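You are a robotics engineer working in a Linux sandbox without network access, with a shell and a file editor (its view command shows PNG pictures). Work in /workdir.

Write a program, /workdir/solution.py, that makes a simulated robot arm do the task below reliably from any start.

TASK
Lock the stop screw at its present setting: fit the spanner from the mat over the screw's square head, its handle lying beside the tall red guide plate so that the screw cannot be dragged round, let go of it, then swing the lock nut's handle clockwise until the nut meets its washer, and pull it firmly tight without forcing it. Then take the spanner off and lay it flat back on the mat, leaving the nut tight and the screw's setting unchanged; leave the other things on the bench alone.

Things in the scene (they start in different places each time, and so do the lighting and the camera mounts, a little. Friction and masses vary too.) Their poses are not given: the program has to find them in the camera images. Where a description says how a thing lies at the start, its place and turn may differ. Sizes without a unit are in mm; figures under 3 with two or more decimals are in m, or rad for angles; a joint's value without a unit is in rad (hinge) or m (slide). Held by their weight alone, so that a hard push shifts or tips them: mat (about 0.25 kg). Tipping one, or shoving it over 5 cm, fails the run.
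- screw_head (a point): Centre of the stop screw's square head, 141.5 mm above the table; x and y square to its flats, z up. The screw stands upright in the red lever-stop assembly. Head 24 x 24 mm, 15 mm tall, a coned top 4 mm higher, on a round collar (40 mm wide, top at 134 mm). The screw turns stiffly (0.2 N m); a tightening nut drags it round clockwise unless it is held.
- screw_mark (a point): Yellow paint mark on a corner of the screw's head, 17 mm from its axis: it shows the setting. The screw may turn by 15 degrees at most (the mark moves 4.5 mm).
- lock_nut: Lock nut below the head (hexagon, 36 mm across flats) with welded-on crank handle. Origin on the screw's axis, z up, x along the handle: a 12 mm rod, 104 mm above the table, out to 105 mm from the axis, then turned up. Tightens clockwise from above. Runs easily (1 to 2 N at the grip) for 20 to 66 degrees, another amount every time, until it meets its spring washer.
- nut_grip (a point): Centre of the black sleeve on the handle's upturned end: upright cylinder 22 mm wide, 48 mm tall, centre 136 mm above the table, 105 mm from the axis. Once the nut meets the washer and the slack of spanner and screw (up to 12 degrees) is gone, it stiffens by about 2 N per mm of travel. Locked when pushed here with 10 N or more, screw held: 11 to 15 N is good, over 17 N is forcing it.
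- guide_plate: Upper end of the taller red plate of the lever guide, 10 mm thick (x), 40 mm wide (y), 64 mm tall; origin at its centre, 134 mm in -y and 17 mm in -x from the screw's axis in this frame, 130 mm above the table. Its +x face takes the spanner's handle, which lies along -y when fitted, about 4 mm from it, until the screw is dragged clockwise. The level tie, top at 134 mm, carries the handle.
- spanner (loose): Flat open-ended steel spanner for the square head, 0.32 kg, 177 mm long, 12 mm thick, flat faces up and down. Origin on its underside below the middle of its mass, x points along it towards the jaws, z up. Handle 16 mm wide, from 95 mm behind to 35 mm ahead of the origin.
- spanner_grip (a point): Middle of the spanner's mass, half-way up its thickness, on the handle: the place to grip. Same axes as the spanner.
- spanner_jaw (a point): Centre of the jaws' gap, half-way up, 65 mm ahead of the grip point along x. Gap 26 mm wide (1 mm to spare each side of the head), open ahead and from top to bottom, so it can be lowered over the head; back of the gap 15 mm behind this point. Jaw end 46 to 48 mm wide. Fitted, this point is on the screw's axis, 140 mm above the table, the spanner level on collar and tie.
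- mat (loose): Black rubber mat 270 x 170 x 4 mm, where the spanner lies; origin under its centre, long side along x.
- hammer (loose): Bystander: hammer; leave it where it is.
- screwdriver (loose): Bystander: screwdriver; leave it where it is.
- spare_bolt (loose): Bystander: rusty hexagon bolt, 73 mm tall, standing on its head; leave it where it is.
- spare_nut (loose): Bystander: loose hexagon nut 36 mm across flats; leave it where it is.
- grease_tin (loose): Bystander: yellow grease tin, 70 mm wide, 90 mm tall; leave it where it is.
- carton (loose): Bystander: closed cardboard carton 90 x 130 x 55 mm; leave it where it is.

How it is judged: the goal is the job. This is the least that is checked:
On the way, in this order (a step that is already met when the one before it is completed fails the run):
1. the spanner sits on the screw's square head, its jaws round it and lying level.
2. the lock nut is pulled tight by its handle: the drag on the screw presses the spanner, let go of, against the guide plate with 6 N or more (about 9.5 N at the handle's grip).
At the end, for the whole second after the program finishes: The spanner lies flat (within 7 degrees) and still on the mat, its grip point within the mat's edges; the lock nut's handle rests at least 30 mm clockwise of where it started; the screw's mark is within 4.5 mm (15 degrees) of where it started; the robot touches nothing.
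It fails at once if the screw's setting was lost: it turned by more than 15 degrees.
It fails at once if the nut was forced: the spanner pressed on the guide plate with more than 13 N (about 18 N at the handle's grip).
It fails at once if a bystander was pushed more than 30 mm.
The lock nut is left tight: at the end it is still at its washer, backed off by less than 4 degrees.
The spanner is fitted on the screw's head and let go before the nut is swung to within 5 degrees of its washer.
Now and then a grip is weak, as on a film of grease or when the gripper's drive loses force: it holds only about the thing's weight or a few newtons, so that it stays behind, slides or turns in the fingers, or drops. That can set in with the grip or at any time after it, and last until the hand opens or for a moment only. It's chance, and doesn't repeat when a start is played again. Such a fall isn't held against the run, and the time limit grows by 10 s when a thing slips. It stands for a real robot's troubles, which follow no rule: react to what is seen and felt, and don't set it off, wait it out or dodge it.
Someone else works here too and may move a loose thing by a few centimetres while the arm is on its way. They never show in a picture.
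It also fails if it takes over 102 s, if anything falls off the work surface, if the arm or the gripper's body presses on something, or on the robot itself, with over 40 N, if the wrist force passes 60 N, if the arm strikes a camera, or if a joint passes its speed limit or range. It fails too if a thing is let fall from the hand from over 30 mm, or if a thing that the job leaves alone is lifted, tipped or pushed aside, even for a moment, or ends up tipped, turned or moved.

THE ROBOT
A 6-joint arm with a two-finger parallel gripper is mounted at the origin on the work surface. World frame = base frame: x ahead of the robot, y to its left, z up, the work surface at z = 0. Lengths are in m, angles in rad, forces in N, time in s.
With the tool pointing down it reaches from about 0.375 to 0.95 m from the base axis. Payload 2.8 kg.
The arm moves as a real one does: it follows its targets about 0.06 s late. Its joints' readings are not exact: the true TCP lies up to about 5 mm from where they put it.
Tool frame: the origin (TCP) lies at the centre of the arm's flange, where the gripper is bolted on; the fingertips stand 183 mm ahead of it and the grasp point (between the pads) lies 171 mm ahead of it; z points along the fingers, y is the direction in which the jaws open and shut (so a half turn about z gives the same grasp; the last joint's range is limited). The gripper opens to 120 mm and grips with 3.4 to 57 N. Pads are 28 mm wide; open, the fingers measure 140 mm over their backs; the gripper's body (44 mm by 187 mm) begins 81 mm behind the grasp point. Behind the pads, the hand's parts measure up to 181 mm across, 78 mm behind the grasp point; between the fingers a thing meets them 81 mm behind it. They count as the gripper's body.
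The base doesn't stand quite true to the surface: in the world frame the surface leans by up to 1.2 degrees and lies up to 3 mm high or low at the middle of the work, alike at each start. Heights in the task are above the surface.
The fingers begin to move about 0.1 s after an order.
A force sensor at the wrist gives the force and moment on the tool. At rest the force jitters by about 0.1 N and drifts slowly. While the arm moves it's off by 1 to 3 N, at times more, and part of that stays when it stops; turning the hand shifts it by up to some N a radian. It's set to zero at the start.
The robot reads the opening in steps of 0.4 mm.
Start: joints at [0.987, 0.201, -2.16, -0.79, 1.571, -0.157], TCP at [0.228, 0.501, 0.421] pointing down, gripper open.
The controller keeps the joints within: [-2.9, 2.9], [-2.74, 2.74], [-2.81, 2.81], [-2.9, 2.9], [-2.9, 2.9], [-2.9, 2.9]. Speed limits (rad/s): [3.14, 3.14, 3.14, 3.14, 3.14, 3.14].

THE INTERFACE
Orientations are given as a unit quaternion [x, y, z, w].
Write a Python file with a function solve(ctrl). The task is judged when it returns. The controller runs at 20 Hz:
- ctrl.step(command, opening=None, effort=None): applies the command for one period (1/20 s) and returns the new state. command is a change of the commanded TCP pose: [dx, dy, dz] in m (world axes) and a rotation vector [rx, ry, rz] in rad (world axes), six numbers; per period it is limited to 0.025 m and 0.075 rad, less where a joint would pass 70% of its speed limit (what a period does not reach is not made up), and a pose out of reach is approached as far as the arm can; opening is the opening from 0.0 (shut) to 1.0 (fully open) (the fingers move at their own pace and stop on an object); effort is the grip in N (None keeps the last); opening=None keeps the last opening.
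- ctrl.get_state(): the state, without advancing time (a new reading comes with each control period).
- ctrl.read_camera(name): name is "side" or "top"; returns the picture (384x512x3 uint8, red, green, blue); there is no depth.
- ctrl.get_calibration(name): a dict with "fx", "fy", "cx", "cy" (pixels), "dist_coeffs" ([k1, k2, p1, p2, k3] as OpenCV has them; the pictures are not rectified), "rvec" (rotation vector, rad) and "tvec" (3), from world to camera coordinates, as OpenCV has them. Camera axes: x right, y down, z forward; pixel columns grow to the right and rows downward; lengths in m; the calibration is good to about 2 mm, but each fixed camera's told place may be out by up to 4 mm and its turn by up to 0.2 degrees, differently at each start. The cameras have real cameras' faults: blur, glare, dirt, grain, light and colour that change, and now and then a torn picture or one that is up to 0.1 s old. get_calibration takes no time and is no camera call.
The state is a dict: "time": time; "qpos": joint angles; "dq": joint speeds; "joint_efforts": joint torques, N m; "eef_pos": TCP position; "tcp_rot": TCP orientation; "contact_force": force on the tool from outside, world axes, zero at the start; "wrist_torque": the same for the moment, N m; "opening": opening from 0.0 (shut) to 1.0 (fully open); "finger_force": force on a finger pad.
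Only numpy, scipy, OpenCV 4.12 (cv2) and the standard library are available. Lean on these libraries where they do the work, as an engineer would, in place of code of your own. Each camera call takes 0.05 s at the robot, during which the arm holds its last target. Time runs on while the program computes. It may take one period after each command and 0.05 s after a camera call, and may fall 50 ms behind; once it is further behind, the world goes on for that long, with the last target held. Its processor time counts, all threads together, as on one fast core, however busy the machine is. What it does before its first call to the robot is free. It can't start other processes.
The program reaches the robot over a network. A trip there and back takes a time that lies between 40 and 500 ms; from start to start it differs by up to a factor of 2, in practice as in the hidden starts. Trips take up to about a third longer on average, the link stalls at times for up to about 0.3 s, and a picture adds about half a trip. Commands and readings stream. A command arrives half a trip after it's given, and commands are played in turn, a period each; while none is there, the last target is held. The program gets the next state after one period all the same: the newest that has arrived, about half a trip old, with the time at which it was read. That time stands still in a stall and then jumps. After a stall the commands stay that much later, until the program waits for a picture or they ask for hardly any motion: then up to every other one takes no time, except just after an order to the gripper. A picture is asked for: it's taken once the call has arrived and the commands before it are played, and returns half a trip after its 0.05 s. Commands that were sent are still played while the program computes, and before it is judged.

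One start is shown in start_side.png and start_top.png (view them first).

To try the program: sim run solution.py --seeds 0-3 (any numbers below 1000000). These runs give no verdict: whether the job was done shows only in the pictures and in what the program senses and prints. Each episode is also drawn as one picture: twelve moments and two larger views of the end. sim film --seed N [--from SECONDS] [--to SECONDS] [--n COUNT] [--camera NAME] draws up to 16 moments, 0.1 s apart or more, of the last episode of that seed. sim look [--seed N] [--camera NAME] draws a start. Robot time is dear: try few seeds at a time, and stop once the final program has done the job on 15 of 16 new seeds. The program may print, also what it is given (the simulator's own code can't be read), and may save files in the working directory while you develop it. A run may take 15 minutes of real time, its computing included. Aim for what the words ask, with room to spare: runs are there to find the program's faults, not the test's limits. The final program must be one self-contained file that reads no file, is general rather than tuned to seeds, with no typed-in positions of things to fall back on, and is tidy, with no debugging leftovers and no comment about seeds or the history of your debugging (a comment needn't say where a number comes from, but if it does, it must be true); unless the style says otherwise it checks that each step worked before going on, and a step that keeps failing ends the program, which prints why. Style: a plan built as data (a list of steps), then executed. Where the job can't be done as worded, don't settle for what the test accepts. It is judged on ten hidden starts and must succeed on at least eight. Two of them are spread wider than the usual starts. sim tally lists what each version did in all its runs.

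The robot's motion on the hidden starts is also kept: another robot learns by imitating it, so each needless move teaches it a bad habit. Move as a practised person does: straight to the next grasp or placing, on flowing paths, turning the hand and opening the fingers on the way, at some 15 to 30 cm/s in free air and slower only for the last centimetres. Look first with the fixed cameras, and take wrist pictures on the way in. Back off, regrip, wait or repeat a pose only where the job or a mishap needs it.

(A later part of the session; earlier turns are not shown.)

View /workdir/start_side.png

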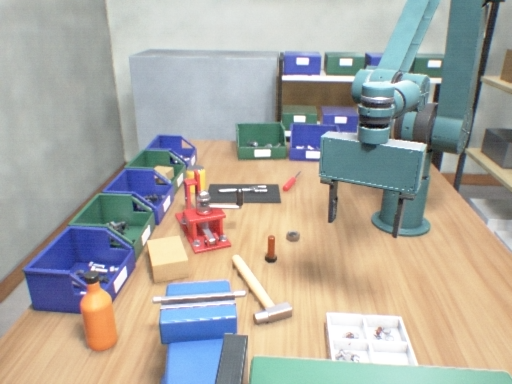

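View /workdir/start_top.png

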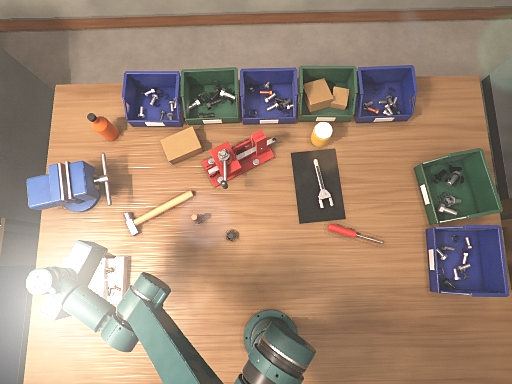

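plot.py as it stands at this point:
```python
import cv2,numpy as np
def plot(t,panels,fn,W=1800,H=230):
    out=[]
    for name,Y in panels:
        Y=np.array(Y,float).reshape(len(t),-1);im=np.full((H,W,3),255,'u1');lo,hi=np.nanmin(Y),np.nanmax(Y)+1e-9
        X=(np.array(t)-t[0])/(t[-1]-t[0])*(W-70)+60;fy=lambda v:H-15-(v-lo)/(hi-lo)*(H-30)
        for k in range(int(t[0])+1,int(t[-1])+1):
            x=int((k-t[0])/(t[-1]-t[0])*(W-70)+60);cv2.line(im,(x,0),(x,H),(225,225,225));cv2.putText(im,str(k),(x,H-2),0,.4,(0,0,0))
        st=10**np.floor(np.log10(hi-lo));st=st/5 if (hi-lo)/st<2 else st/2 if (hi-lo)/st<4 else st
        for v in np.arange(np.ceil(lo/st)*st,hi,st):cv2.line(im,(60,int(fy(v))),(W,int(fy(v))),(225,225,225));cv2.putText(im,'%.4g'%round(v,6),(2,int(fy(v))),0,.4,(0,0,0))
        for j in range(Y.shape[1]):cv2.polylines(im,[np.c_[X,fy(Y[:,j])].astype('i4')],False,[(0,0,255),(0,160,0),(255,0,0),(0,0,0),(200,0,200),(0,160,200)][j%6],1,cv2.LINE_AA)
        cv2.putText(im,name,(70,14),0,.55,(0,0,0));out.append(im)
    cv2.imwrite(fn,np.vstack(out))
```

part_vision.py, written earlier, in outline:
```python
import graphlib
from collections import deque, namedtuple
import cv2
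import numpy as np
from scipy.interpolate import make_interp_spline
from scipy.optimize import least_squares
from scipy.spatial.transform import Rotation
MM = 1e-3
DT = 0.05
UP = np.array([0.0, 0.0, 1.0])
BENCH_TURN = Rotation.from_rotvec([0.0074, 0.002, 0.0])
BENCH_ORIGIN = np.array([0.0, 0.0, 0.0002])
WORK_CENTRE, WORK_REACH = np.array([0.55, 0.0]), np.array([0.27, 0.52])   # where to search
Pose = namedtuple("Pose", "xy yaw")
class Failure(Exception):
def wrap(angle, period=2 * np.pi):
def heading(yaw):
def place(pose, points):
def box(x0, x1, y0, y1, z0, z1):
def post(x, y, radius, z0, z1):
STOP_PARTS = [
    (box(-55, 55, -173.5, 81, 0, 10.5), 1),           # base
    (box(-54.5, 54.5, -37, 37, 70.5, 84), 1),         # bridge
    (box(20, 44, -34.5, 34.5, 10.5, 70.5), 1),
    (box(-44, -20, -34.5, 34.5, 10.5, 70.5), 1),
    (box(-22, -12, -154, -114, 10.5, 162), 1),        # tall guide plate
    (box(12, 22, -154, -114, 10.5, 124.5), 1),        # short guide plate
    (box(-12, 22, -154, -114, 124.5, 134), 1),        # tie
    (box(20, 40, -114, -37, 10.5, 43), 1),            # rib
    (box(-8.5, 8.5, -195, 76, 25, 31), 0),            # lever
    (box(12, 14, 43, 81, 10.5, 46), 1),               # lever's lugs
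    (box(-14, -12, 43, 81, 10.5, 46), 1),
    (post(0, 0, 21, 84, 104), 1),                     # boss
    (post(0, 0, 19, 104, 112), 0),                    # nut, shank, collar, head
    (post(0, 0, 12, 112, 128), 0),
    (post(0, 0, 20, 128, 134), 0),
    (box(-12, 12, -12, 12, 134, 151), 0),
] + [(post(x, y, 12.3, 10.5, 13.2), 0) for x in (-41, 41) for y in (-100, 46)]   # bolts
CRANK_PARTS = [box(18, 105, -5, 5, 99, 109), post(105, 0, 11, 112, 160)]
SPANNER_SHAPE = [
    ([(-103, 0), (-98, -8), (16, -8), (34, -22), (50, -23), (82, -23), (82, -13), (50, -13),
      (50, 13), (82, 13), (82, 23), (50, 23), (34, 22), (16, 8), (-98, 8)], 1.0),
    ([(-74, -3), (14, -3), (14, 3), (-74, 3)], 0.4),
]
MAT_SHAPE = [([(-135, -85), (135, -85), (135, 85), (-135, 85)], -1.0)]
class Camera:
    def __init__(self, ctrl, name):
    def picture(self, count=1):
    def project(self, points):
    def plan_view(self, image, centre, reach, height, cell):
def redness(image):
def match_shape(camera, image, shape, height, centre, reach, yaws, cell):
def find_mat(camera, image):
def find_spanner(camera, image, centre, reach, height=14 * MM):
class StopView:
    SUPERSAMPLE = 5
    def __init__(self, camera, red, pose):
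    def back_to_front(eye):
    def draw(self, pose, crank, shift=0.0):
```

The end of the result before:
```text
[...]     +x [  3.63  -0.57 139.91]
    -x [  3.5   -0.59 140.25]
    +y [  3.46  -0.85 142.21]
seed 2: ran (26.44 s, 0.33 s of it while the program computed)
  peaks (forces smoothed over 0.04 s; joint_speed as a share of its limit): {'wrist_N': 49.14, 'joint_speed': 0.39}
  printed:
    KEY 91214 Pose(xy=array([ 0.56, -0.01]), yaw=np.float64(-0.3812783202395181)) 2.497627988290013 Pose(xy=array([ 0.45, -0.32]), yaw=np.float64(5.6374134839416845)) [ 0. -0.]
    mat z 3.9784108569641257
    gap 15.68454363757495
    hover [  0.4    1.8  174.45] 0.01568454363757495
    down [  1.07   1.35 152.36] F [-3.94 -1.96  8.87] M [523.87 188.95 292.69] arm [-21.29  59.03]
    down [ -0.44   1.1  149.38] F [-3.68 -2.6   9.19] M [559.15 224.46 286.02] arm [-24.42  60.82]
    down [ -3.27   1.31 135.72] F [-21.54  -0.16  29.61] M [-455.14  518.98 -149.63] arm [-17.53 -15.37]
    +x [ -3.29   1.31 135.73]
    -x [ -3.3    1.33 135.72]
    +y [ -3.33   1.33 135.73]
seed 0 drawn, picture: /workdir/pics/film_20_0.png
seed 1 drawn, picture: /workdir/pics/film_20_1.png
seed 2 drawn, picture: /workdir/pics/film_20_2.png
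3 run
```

```bash
cd /workdir; cat > pl.py <<'E'
import pickle,sys;from plot import *
from part_vision import *
L,I,M,cal=pickle.load(open(f'data/log_{sys.argv[1]}.pkl','rb'));yaw=float(sys.argv[2]);t0,t1=map(float,sys.argv[3:5])
print([(round(L[max(i-1,0)]['time'],2),m) for i,m in M if i<=len(L)])
L=[l for l in L if t0<=l['time']<=t1];g=lambda k:np.array([l[k] for l in L])
tip=BENCH_TURN.inv().apply(g('eef_pos')+Rotation.from_quat(g('tcp_rot')).apply([0,0,.183])-BENCH_ORIGIN)
R=np.c_[heading(yaw),heading(yaw+np.pi/2),UP];F=g('contact_force');Mt=g('wrist_torque')+np.cross(.183*UP,F)
o=tip[-1]
plot(g('time'),[('tip xy, goal',np.c_[((tip-o)@R)[:,:2],((g('goal')-o)@R)[:,:2]]*1e3),('z',np.c_[tip[:,2],g('goal')[:,2]]*1e3),('F',(F@R).clip(-20,20)),('M tip',(Mt@R).clip(-1,1)),('gap,ff',np.c_[g('opening')*120,g('finger_force')])],sys.argv[5] if len(sys.argv)>5 else '/tmp/a.png')
E
python3 pl.py 18144 .231 0 30 /tmp/a.png;python3 pl.py 214879 .226 13 30 /tmp/b.png
```

View /tmp/a.png

View /tmp/b.png

View /workdir/pics/film_20_0.png

```text
[(6.1, 'mat'), (7.54, 'grip'), (10.6, 'hover'), (14.78, 'down'), (18.09, 'down'), (20.43, '+x'), (21.57, '-x'), (22.62, '+y')]
[(5.99, 'mat'), (7.4, 'grip'), (10.2, 'hover'), (14.43, 'down'), (15.93, 'down'), (17.98, 'down'), (19.62, 'down'), (21.52, 'down'), (22.71, '+x'), (23.97, '-x'), (25.02, '+y')]
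```

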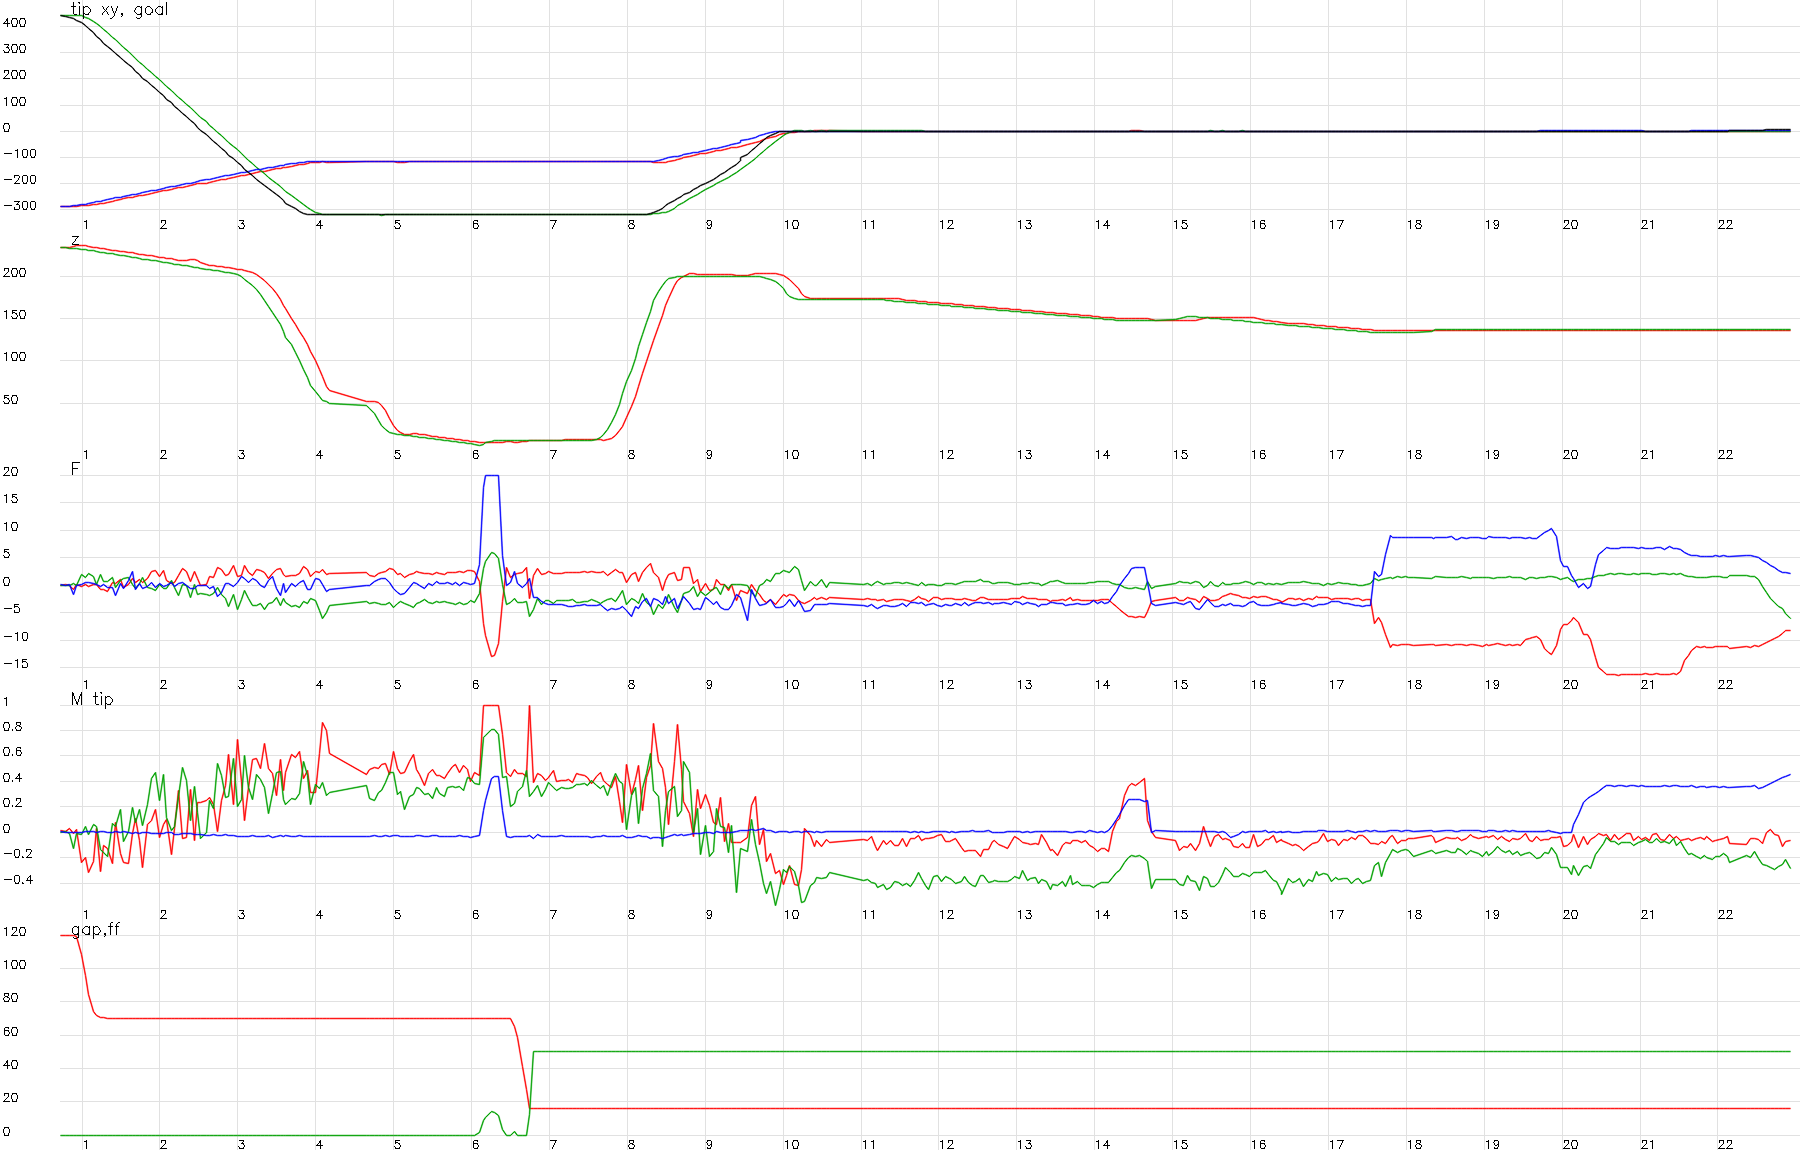

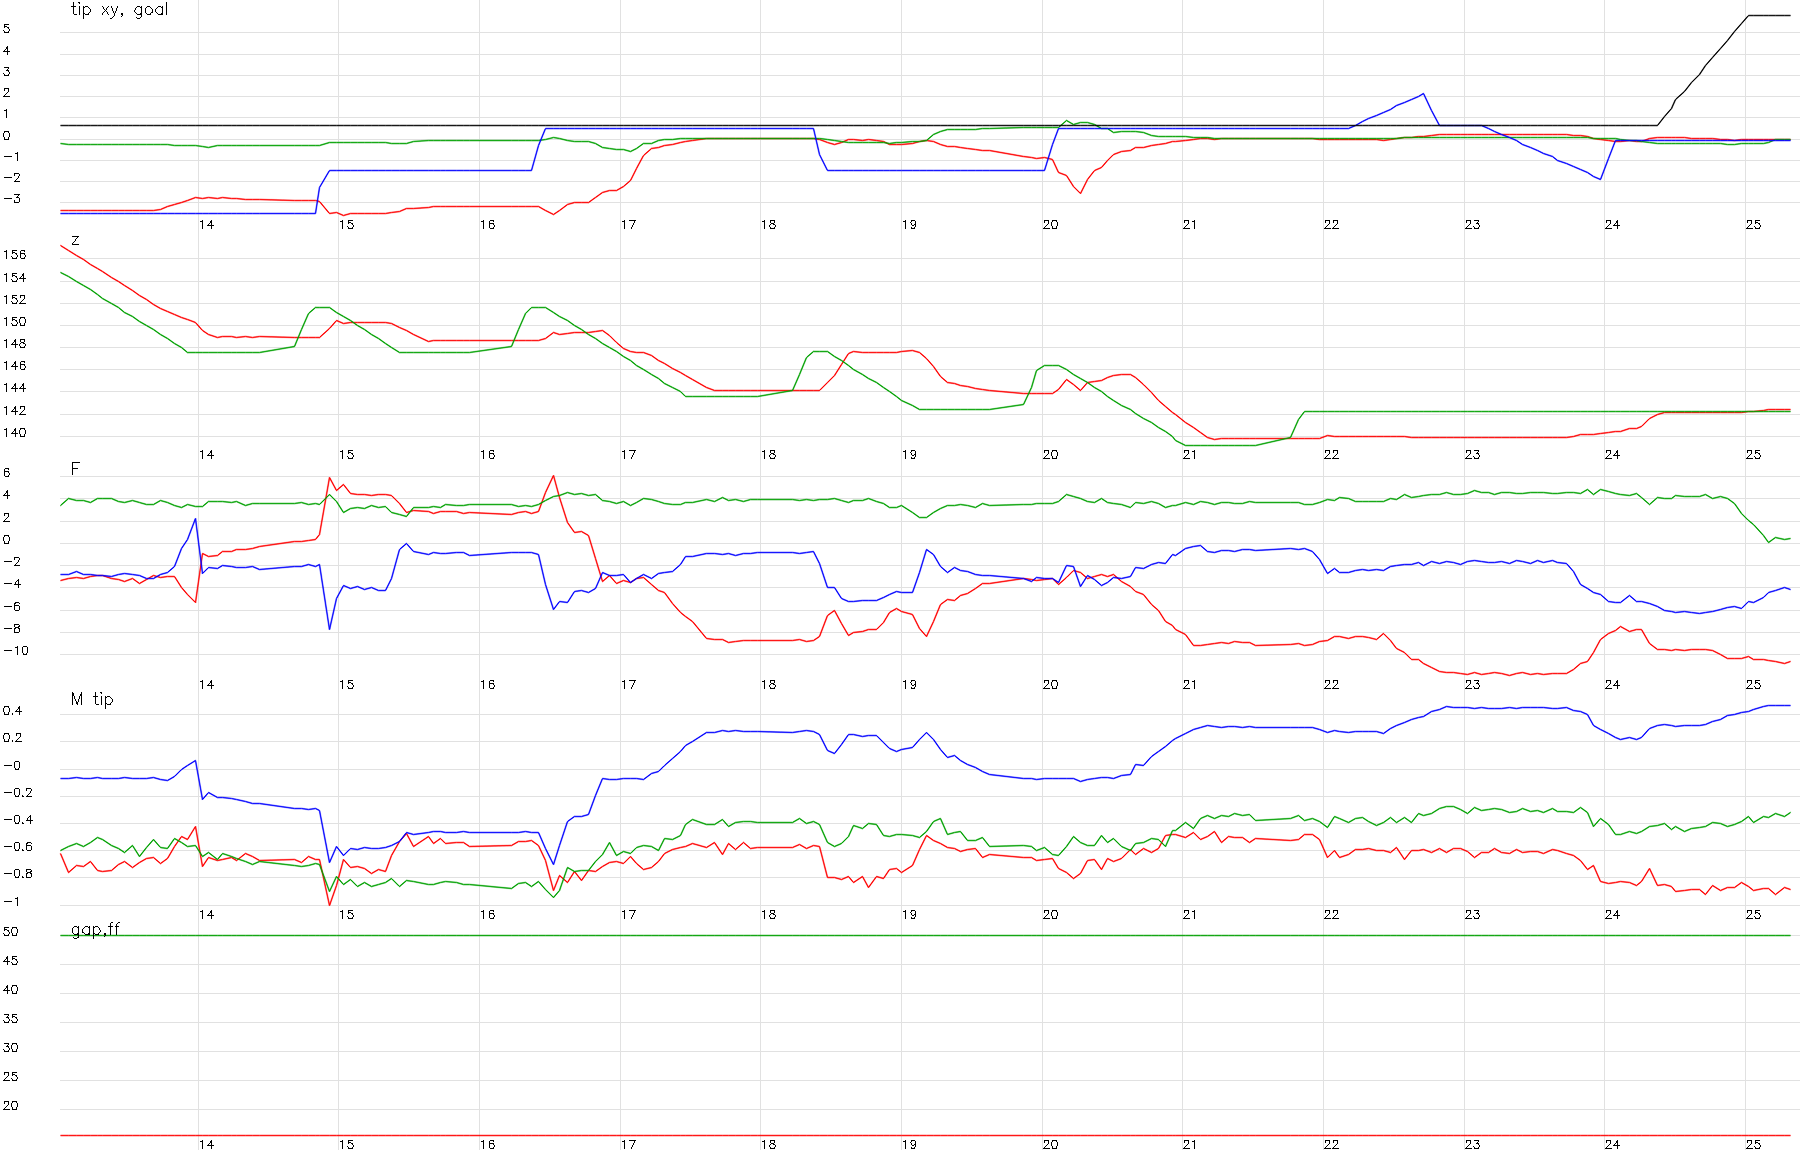

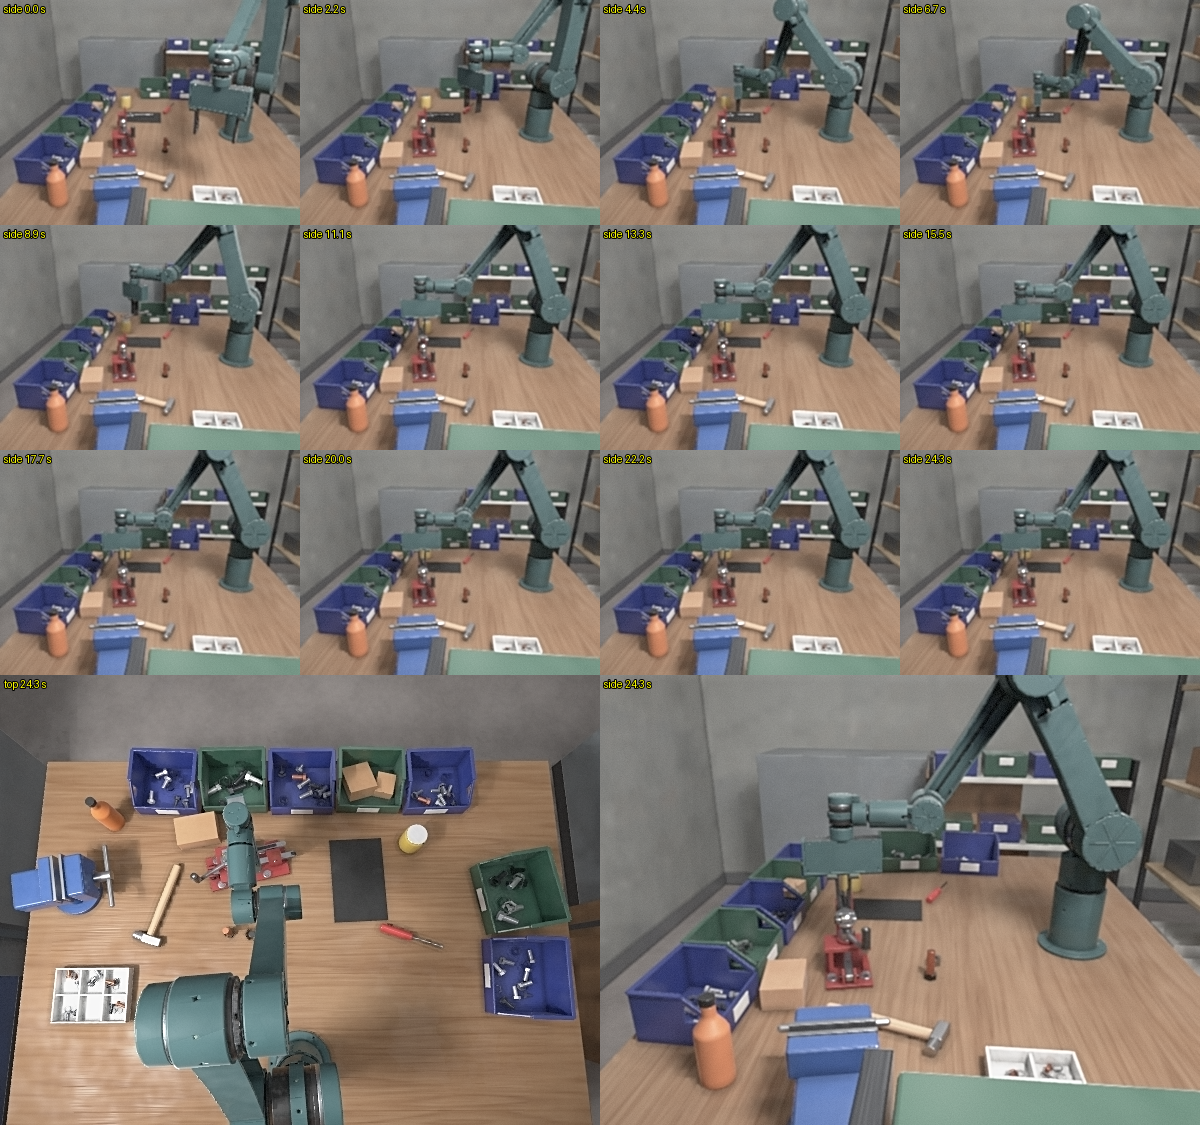

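```bash
cd /workdir; python3 - <<'E'
import pickle,cv2,numpy as np
rows=[]
for k in (18144,214879,91214):
    L,I,M,cal=pickle.load(open(f'data/log_{k}.pkl','rb'))
    def c(im,n):
        im=im[100:240,200:400] if n=='top' else im[130:235,180:330]
        return cv2.resize((im[...,::-1]*(130/im.mean())).clip(0,255).astype('u1'),(480,336),interpolation=cv2.INTER_CUBIC)
    rows.append(np.hstack([c(I[j][2],I[j][1]) for j in (2,3,4,5)]))
cv2.imwrite('/tmp/a.png',np.vstack(rows))
from plot import *
L,I,M,cal=pickle.load(open(f'data/log_91214.pkl','rb'));g=lambda k:np.array([l[k] for l in L])
plot(g('time'),[('z',g('goal')[:,2]),('F',g('contact_force').clip(-10,10)),('M',g('wrist_torque').clip(-.4,.4)),('dt',np.diff(g('time'),prepend=g('time')[0]))],'/tmp/b.png',H=280)
E
```

View /tmp/a.png

View /tmp/b.png

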